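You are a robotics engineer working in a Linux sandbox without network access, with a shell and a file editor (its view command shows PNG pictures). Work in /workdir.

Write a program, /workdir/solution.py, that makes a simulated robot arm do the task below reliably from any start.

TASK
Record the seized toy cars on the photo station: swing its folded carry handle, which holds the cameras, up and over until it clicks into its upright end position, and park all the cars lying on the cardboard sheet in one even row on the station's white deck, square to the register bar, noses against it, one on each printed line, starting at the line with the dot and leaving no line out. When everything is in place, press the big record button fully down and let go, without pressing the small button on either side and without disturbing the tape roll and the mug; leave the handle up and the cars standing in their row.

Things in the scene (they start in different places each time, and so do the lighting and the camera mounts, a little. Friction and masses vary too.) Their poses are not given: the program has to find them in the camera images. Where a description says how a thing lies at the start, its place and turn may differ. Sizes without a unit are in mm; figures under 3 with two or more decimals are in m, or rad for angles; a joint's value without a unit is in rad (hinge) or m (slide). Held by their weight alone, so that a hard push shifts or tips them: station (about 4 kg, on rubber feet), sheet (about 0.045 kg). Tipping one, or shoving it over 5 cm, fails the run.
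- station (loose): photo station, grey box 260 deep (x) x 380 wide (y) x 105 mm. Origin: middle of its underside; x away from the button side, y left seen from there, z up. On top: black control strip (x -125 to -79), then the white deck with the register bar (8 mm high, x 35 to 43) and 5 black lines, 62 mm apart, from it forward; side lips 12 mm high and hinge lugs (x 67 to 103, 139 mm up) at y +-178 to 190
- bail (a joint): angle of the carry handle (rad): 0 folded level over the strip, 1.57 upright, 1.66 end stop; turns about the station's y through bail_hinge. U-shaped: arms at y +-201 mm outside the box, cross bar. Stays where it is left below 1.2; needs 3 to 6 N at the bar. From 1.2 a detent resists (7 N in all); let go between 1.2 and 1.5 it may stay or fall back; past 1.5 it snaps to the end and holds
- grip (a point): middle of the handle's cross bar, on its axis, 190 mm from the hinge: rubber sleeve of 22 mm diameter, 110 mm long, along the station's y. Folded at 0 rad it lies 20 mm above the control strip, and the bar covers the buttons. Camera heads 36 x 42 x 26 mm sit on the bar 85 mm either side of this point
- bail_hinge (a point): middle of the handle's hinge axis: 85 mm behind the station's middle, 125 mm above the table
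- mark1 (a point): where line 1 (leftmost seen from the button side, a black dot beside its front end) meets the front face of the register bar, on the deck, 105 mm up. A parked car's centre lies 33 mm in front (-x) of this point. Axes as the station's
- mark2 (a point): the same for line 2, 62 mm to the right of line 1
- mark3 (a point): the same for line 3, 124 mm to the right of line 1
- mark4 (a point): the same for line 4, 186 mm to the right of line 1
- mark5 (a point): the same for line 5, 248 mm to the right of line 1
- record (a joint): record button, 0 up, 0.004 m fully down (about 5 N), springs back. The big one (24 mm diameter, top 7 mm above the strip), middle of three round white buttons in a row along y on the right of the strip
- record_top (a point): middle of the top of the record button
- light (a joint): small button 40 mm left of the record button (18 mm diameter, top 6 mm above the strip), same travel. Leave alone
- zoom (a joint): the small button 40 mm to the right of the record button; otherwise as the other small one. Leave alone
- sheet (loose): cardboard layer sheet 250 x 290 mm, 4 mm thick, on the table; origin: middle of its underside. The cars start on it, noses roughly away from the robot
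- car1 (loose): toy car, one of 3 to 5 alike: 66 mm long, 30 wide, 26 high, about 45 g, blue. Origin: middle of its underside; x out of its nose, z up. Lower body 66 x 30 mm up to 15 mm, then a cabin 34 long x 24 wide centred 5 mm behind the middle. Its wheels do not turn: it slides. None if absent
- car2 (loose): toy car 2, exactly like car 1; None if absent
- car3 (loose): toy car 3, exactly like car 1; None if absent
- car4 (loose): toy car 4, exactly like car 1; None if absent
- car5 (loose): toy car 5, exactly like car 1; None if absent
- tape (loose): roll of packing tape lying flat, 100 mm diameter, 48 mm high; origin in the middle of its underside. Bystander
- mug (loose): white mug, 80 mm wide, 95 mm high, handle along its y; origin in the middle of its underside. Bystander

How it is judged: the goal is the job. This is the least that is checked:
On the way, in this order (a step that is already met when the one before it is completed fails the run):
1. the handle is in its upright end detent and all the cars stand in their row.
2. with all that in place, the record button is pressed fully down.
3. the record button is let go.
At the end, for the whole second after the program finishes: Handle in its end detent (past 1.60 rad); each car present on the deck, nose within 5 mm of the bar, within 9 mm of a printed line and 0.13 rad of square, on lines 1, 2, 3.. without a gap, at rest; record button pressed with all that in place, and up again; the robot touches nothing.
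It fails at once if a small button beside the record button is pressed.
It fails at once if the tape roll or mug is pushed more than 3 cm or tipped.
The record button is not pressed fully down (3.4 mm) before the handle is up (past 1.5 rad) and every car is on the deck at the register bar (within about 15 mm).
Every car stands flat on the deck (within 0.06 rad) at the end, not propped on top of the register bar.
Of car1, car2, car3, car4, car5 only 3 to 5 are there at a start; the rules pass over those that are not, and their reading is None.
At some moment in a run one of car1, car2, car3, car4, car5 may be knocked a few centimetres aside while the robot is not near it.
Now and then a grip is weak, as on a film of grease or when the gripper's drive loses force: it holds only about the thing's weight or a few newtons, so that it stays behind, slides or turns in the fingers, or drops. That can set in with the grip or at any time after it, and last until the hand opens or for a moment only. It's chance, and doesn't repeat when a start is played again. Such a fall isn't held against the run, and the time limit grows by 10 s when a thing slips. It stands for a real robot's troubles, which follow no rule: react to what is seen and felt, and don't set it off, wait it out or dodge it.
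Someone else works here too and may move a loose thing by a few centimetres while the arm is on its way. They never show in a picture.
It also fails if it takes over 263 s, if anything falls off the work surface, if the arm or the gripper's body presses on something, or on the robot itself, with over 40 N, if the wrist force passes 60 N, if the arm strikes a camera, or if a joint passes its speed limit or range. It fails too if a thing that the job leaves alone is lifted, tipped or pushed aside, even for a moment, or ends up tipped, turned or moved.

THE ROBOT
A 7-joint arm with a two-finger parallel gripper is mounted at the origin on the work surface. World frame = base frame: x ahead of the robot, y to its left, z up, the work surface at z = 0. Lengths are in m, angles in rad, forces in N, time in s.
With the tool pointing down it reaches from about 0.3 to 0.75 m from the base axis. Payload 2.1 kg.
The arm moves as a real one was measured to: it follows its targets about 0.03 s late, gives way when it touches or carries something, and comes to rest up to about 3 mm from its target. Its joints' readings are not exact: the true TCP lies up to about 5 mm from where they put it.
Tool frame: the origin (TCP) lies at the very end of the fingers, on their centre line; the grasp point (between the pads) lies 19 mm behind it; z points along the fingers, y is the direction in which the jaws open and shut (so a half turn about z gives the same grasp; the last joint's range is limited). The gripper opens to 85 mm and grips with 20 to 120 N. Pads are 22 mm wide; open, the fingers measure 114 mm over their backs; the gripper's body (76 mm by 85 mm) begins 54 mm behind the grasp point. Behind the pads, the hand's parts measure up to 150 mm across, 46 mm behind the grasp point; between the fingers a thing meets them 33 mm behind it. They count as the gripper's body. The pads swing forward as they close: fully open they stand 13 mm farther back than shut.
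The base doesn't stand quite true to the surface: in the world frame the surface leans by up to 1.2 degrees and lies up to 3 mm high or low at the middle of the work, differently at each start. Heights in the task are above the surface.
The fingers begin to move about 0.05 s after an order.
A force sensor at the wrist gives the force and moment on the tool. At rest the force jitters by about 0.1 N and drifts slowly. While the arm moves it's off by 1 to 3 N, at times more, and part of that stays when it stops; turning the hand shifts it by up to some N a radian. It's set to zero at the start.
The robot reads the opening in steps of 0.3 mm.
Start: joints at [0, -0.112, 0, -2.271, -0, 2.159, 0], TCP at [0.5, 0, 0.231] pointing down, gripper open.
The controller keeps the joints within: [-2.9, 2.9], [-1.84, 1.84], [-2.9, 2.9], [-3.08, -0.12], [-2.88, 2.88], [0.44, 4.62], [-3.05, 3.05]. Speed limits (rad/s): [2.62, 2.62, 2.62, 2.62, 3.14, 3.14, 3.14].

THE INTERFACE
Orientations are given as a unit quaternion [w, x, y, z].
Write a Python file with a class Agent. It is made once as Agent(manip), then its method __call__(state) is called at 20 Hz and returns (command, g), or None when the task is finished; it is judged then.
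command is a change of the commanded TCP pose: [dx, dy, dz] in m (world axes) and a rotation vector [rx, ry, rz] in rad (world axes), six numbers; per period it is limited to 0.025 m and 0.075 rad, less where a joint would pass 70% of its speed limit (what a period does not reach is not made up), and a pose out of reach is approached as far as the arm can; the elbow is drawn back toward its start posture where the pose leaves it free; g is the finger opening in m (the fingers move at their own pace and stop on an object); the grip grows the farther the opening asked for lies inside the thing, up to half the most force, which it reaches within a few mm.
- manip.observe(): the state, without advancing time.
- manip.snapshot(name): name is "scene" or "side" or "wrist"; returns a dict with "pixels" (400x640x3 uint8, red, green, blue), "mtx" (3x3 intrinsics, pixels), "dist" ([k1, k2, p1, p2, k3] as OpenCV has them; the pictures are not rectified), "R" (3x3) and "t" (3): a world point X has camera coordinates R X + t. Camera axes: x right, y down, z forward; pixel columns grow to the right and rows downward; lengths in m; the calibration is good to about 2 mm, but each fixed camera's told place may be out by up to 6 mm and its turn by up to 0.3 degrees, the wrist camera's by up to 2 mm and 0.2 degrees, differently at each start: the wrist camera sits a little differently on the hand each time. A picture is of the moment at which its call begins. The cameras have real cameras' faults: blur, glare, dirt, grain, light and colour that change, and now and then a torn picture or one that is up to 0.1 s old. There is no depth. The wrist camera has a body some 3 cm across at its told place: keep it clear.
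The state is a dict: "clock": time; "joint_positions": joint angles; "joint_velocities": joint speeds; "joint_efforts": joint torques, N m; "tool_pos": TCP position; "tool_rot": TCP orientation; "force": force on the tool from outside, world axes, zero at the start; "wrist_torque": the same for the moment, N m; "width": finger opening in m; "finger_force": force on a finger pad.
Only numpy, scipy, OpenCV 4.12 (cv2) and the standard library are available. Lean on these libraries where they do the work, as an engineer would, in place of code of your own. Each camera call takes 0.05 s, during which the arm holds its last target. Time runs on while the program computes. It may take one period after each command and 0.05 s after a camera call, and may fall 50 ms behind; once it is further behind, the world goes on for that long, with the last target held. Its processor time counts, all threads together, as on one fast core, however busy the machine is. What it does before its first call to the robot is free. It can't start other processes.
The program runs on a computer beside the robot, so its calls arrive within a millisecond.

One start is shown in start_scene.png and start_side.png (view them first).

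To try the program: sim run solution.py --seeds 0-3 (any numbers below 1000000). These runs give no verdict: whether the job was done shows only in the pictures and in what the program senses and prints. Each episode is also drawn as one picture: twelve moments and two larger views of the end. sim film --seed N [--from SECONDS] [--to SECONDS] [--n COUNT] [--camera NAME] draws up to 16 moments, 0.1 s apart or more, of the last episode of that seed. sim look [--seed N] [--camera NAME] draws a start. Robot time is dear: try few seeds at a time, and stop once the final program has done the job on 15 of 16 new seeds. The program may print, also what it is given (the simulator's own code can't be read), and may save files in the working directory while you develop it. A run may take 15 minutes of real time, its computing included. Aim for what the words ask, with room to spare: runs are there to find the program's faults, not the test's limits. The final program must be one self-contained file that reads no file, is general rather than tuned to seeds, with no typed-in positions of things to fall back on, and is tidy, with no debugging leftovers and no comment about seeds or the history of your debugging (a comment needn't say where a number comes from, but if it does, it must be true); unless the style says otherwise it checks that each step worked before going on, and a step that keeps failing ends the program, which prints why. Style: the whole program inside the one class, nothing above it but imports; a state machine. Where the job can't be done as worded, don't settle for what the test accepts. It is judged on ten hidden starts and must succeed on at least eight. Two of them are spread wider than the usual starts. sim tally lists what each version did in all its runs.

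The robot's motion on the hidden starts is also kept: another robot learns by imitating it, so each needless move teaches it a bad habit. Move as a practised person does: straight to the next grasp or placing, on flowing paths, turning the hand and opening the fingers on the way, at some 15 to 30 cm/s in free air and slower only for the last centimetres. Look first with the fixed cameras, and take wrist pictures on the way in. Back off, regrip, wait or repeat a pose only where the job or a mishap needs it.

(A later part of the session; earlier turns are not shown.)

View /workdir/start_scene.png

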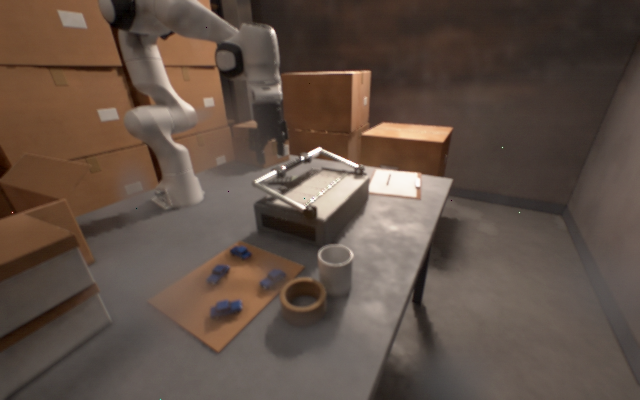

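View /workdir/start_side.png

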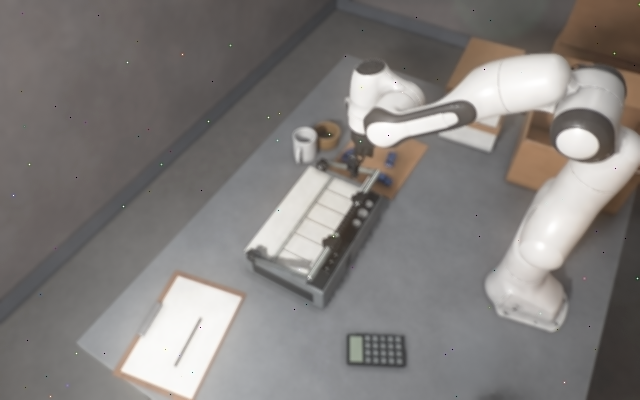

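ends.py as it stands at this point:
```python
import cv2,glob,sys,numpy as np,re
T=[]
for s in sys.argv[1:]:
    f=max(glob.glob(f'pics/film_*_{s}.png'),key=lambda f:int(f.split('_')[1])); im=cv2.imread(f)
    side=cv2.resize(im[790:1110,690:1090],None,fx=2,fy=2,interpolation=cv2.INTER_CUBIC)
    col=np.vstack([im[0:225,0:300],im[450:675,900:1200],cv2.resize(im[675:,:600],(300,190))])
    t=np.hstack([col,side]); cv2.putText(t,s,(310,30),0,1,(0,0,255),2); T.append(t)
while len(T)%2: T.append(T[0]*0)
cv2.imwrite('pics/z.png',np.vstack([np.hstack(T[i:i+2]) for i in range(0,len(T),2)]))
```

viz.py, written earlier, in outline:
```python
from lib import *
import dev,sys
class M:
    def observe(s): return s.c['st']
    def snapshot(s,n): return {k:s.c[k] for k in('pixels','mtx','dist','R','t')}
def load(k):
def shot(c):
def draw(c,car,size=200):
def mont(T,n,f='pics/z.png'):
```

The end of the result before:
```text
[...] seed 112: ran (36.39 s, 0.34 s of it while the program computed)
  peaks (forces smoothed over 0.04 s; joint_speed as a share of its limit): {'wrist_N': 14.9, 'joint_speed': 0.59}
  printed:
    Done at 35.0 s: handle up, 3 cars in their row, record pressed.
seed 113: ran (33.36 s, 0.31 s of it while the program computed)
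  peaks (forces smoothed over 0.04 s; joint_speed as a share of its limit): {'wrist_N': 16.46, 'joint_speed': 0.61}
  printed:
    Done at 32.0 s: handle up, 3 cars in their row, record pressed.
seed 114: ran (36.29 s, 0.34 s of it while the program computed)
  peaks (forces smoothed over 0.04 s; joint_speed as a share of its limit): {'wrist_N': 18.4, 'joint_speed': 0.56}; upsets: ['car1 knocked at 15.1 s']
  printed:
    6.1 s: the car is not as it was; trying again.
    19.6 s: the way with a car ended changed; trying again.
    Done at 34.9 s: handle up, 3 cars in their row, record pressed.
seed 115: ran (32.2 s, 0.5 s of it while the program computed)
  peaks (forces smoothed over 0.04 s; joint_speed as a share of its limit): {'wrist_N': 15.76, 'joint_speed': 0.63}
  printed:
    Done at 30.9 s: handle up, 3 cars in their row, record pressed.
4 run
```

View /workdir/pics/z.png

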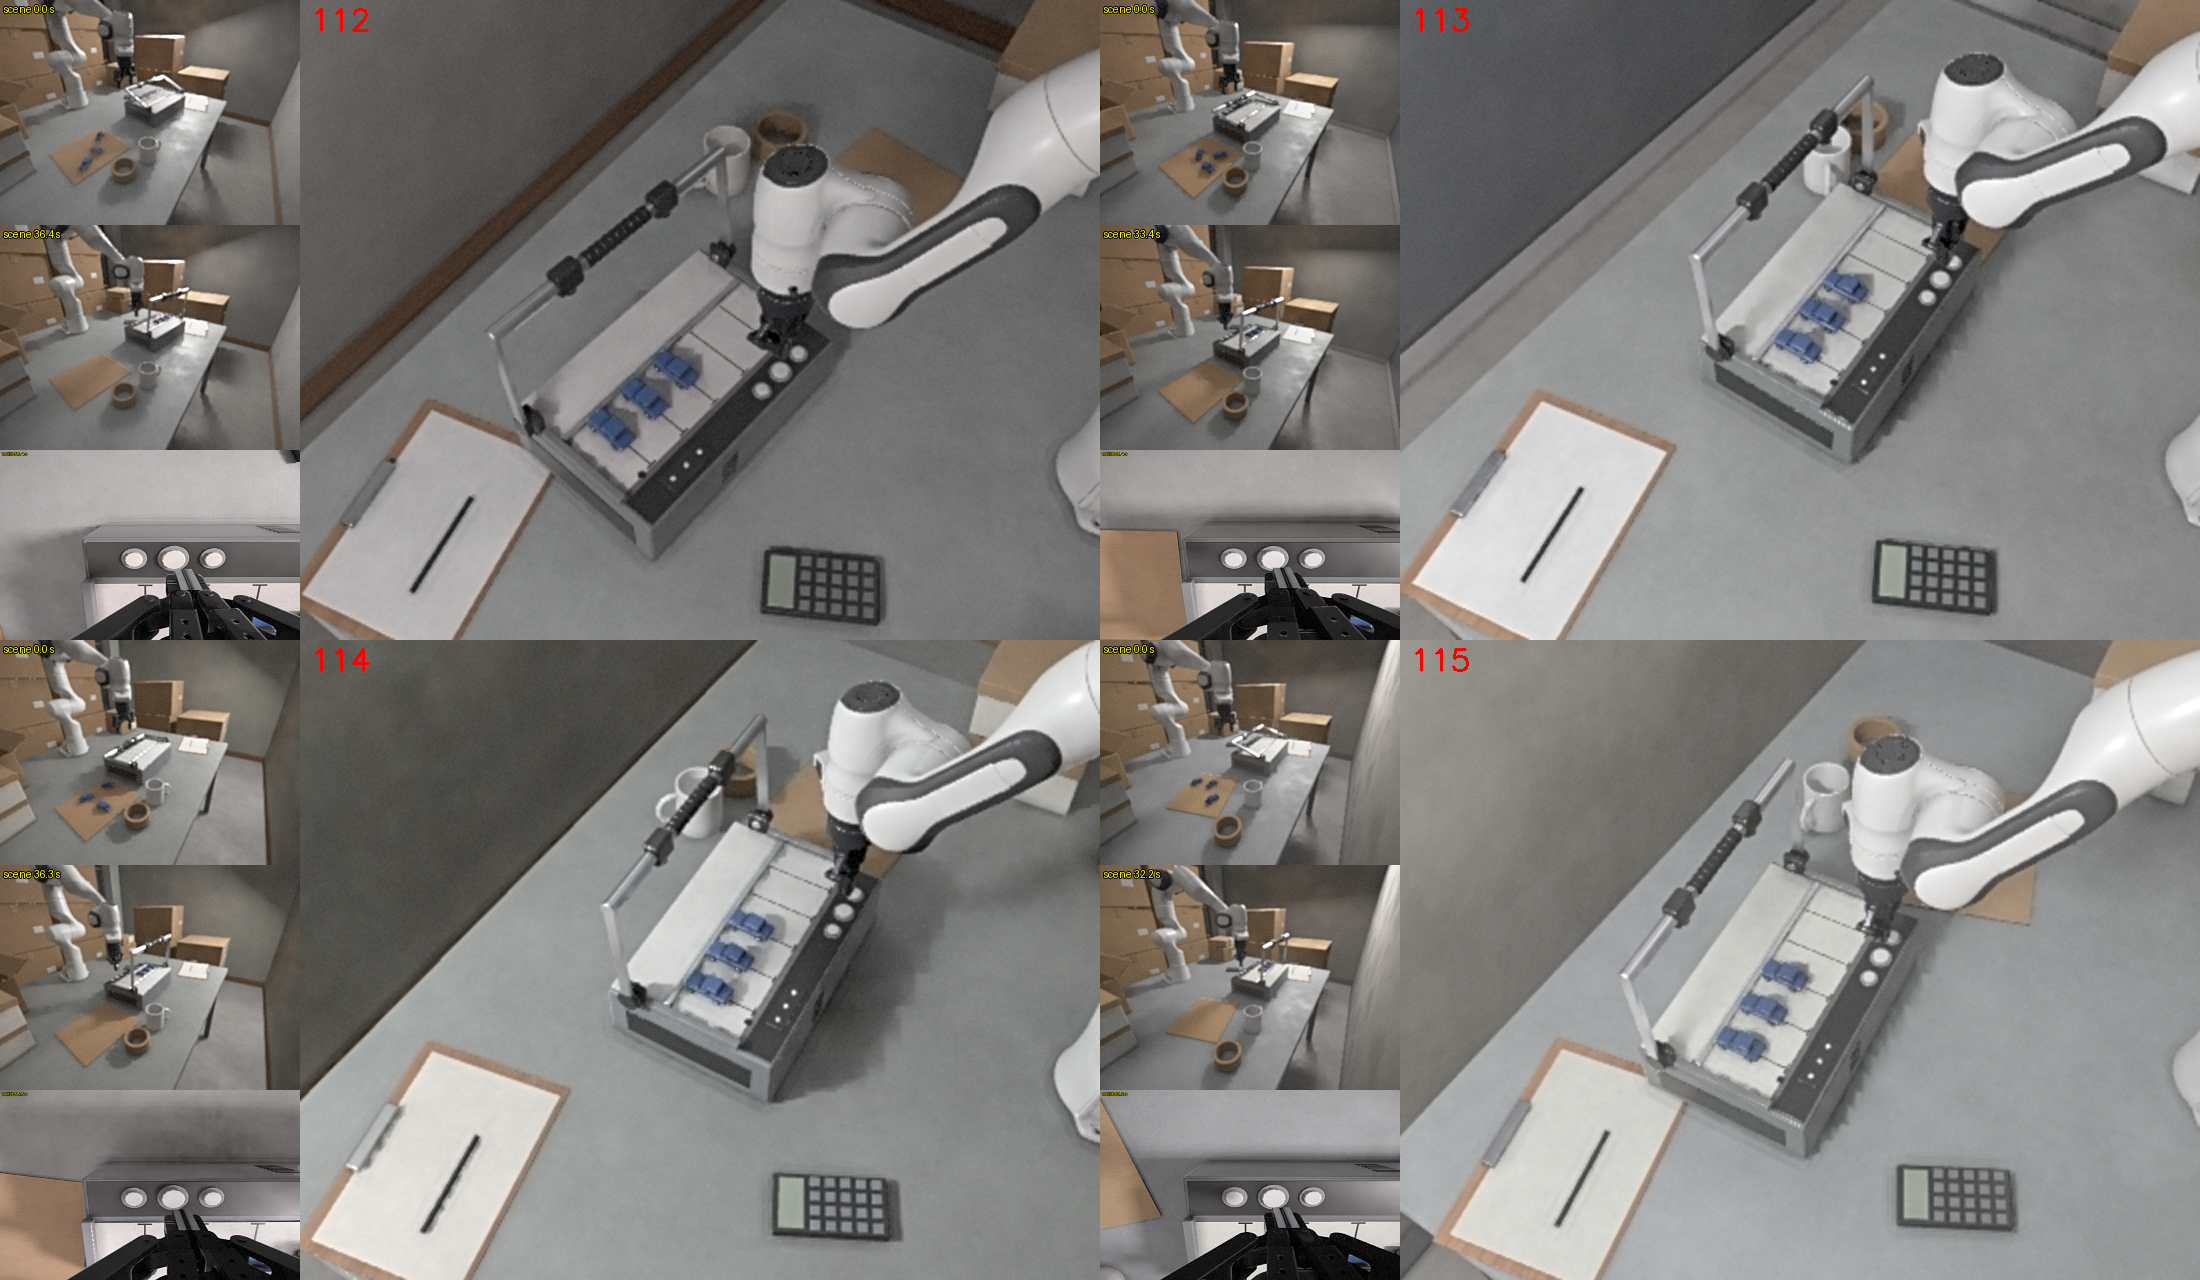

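```bash
cd /workdir && sim run solution.py --seeds 116-119 | grep -v drawn; python3 ends.py 116 117 118 119
```

View /workdir/pics/z.png

```text
seed 116: ran (34.71 s, 0.46 s of it while the program computed)
  peaks (forces smoothed over 0.04 s; joint_speed as a share of its limit): {'wrist_N': 15.37, 'joint_speed': 0.63}
  printed:
    Done at 33.4 s: handle up, 3 cars in their row, record pressed.
seed 117: ran (43.92 s, 0.47 s of it while the program computed)
  peaks (forces smoothed over 0.04 s; joint_speed as a share of its limit): {'wrist_N': 16.7, 'joint_speed': 0.57}; upsets: ['station was moved 29 mm at 2.4 s']
  printed:
    Done at 42.6 s: handle up, 4 cars in their row, record pressed.
seed 118: ran (31.75 s, 0.45 s of it while the program computed)
  peaks (forces smoothed over 0.04 s; joint_speed as a share of its limit): {'wrist_N': 15.56, 'joint_speed': 0.64}; upsets: ['station was moved 15 mm at 2.5 s']
  printed:
    Done at 30.4 s: handle up, 3 cars in their row, record pressed.
seed 119: ran (37.53 s, 0.33 s of it while the program computed)
  peaks (forces smoothed over 0.04 s; joint_speed as a share of its limit): {'wrist_N': 17.47, 'joint_speed': 0.65}; upsets: ['station was moved 27 mm at 2.6 s']
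  printed:
    5.4 s: the handle did not reach its detent; trying again.
    Done at 36.2 s: handle up, 3 cars in their row, record pressed.
4 run
```

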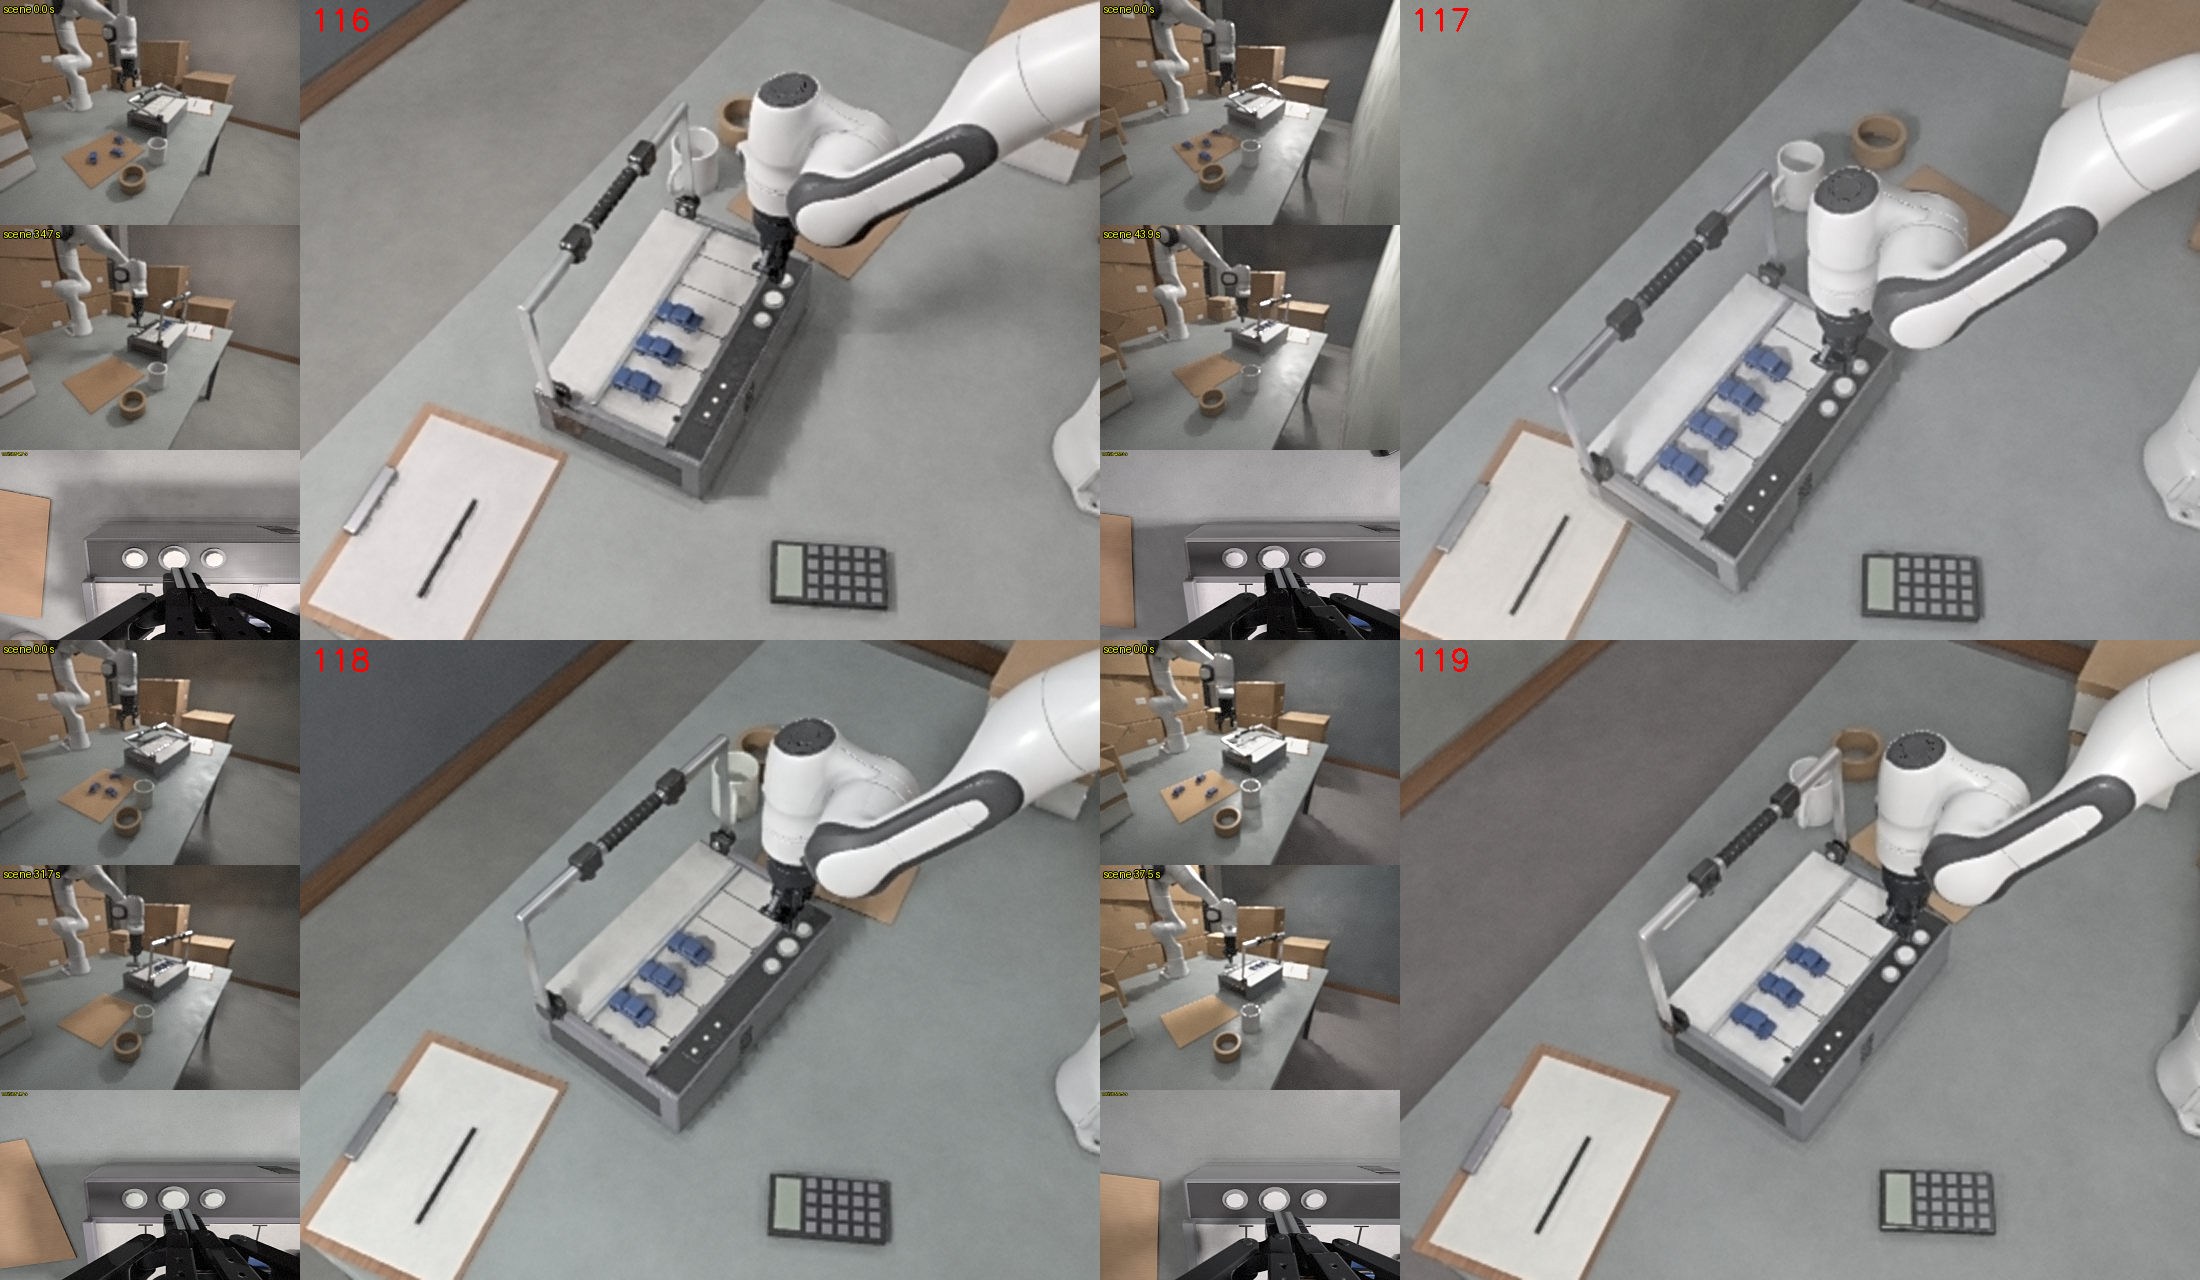

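```bash
cd /workdir && sim film --seed 119 --from 2.6 --to 9.2 --n 12 --camera side; sim run solution.py --seeds 120-123 | grep -v drawn; python3 ends.py 120 121 122 123
```

View /workdir/pics/z.png

View /workdir/pics/part_3_119.png

```text
picture: /workdir/pics/part_3_119.png
seed 120: ran (55.39 s, 0.49 s of it while the program computed)
  peaks (forces smoothed over 0.04 s; joint_speed as a share of its limit): {'wrist_N': 14.71, 'joint_speed': 0.55}
  printed:
    33.2 s: the way to the button ended unseen; trying again.
    38.2 s: the way to the button ended unseen; trying again.
    43.9 s: the way to the button ended unseen; trying again.
    49.0 s: the way to the button ended unseen; trying again.
    Giving up at 54.1 s: the way to the button ended unseen, 5 times.
seed 121: ran (44.28 s, 0.38 s of it while the program computed)
  peaks (forces smoothed over 0.04 s; joint_speed as a share of its limit): {'wrist_N': 15.77, 'joint_speed': 0.62}; upsets: ['station was moved 15 mm at 2.5 s']
  printed:
    Done at 42.9 s: handle up, 4 cars in their row, record pressed.
seed 122: ran (34.04 s, 0.49 s of it while the program computed)
  peaks (forces smoothed over 0.04 s; joint_speed as a share of its limit): {'wrist_N': 13.93, 'joint_speed': 0.65}; upsets: ['station was moved 25 mm at 2.8 s']
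  printed:
    Done at 32.7 s: handle up, 3 cars in their row, record pressed.
seed 123: ran (46.23 s, 0.42 s of it while the program computed)
  peaks (forces smoothed over 0.04 s; joint_speed as a share of its limit): {'wrist_N': 15.87, 'joint_speed': 0.52}; upsets: ['station was moved 18 mm at 1.0 s']
  printed:
    Done at 44.9 s: handle up, 4 cars in their row, record pressed.
4 run
```

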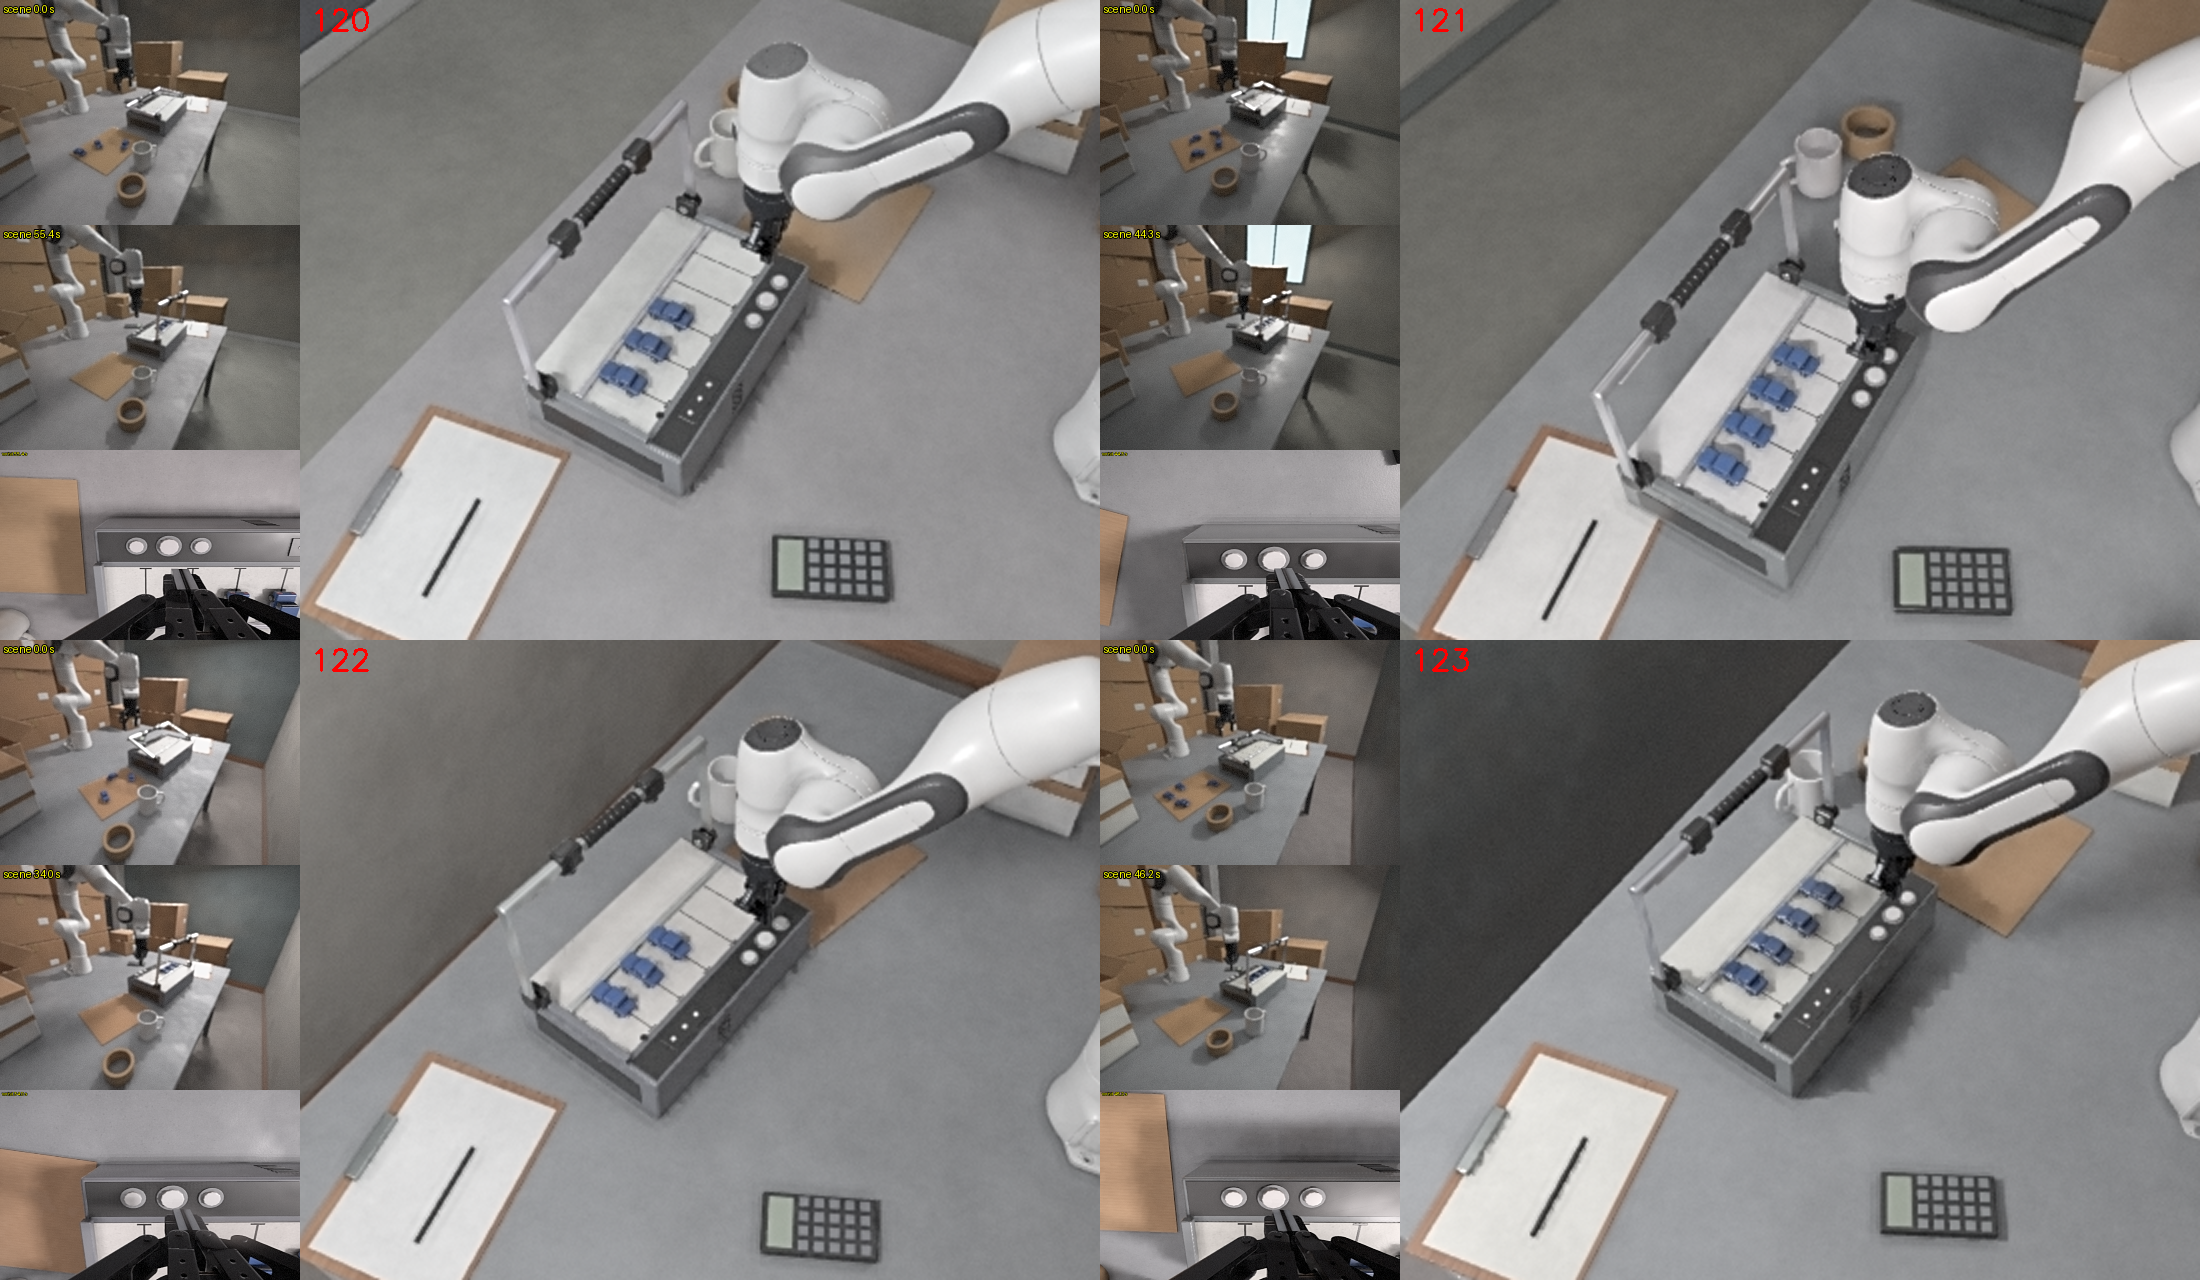

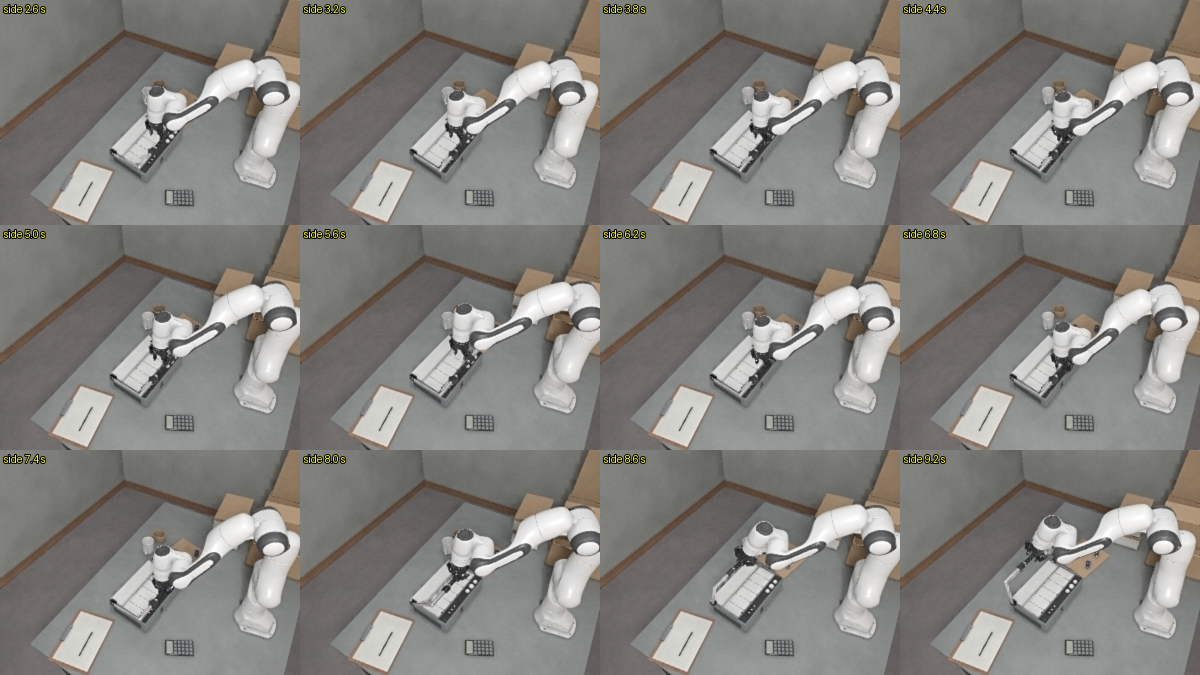

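```bash
cd /workdir && sim run dev.py --seeds 120 | grep -v drawn; sed -n '/-> inspect/,$p' runs/25.txt | grep -v -E 'slide|in hand|press \[|deck' | cut -c1-120 | head -40; python3 - <<'E'
from viz import *
log,pics=load(25); W=[c for c in pics if c['state']=='press' and c['name']=='wrist'][:9]; st=[c for c in pics if c['state']=='inspect' and c.get('station') is not None][0]['station']
a.handle=1.66;T=[]
for c in W:
    s=shot(c); f,ok=a.fit_station(s,st); print(round(c['time'],2),ok,a.dbg[:4],(np.linalg.inv(st)@f)[:3,3]*1e3,a.dbg[4][-24:-12]*1e3, a.in_view(s,a.project(s,a.apply(st,a.marks[:,:3]))[None]).sum()); T.append(overlay(dict(c,station=f)))
mont(T,3)
E
```

View /workdir/pics/z.png

```text
seed 120: ran (54.93 s, 0.33 s of it while the program computed)
  peaks (forces smoothed over 0.04 s; joint_speed as a share of its limit): {'wrist_N': 15.15, 'joint_speed': 0.55}
  printed:
    33.2 s: the way to the button ended unseen; trying again.
    38.3 s: the way to the button ended unseen; trying again.
    43.3 s: the way to the button ended unseen; trying again.
    48.4 s: the way to the button ended unseen; trying again.
    Giving up at 53.5 s: the way to the button ended unseen, 5 times.
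    run 25
1 run
1 29.07 -> inspect
1 29.07 plan (0 0) slack 9.825 len 0.139 rooms [ 3.5 50.6] goal [ 0.6    0.18   0.203 -0.005 -0.001  0.034]
2 29.73 look ([606.6 192.6  -1.1] 0.036 True 1.660) () 3
2 29.93 look ([607.4 192.3  -1.5] 0.036 True 1.660) () 3
2 30.18 look ([607.7 192.4  -1.8] 0.035 True 1.660) () 3
2 30.38 look ([607.9 192.1  -2.1] 0.034 True 1.660) () 3
1 30.38 -> press
1 30.38 plan (0 0) slack 2.000 len 0.224 rooms [50.8 -2.5] goal [ 0.505  0.094  0.113 -0.002 -0.002  0.034]
2 30.93 look None () 3
2 31.12 look None () 3
2 31.32 look None () 3
2 31.52 look None () 3
2 31.73 look None () 3
2 31.93 look None () 3
2 32.12 look None () 3
2 32.33 look None () 3
2 32.52 look None () 3
2 32.73 look None () 3
1 33.23 -> survey
1 33.23 handle seen at 1.640 1.808
1 33.23 station [ 0.603  0.195 -0.002] 0.047 (([ 0.748 -0.216] 0.050 0.095) ([ 0.792 -0.348] 0.052 0.048)) ([0.604 0.315
1 33.23 -> choose
1 33.23 -> inspect
1 33.23 plan (0 0) slack 35.181 len 0.126 rooms [82.5 50.6] goal [ 0.595  0.182  0.203 -0.     0.     0.047]
2 33.98 look None () 3
2 34.17 look ([608.  191.8  -1.9] 0.020 False 1.660) () 3
2 34.38 look ([607.9 192.   -2.4] 0.033 True 1.660) () 3
2 34.58 look ([607.6 192.2  -1.9] 0.034 True 1.660) () 3
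2 34.77 look ([607.8 192.1  -2. ] 0.033 True 1.660) () 3
2 34.98 look ([607.3 192.2  -1.9] 0.035 True 1.660) () 3
2 35.17 look ([607.6 192.1  -1.8] 0.034 True 1.660) () 3
2 35.38 look ([607.7 192.2  -1.8] 0.034 True 1.660) () 3
1 35.42 -> press
1 35.42 plan (0 0) slack 2.000 len 0.222 rooms [52.6 -2.5] goal [ 0.505  0.094  0.113 -0.002 -0.002  0.034]
2 35.98 look None () 3
2 36.17 look None () 3
2 36.38 look None () 3
2 36.58 look None () 3
2 36.77 look None () 3
2 36.98 look None () 3
30.82 False (np.int64(2), np.int64(7), np.int64(10), np.int64(2)) [ -9.38 -14.45   1.72] [  nan   nan   nan   nan   nan -2.03   nan   nan   nan   nan   nan   nan] 92
31.02 True (np.int64(3), np.int64(11), np.int64(9), np.int64(2)) [-8.13  0.15 -0.21] [ 2.74   nan  0.1  -2.7   3.14   nan  0.27 -1.92  2.6    nan   nan   nan] 77
31.23 False (np.int64(1), np.int64(4), np.int64(1), np.int64(5)) [-0.02 -3.45 -0.64] [ 0.4    nan -1.76 -0.27 -1.21   nan -2.19 -0.17  2.54   nan   nan -0.23] 47
31.43 False (np.int64(1), np.int64(6), np.int64(0), np.int64(5)) [ 3.   -4.74  1.02] [-2.8  -0.31 -1.7  -0.7    nan -1.73 -2.45  0.13 -0.31   nan -0.15 -1.75] 37
31.62 False (np.int64(3), np.int64(9), np.int64(1), np.int64(6)) [-2.58 -2.72 -0.39] [ 0.7    nan -0.03 -1.08 -0.23   nan -0.48 -0.6   2.6    nan   nan -1.5 ] 38
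31.82 False (np.int64(3), np.int64(7), np.int64(1), np.int64(4)) [ 0.25 -3.81 -0.28] [ 0.04   nan -1.31 -0.16 -1.61   nan -2.04  0.24  2.54   nan  1.51 -0.34] 38
32.02 False (np.int64(3), np.int64(7), np.int64(1), np.int64(4)) [ 0.25 -3.8  -0.27] [ 0.05   nan -1.29 -0.16 -1.58   nan -2.05  0.24  2.52   nan  1.57 -0.35] 38
32.23 False (np.int64(3), np.int64(7), np.int64(1), np.int64(4)) [ 0.24 -3.81 -0.23] [ 0.04   nan -1.33 -0.17 -1.57   nan -1.98  0.25  2.55   nan  1.61 -0.36] 38
32.42 False (np.int64(1), np.int64(5), np.int64(0), np.int64(4)) [ 2.55 -4.73  1.02] [-2.74 -1.6  -1.69 -0.96   nan -2.05 -2.38 -0.02 -0.15   nan -0.27 -2.13] 38
```

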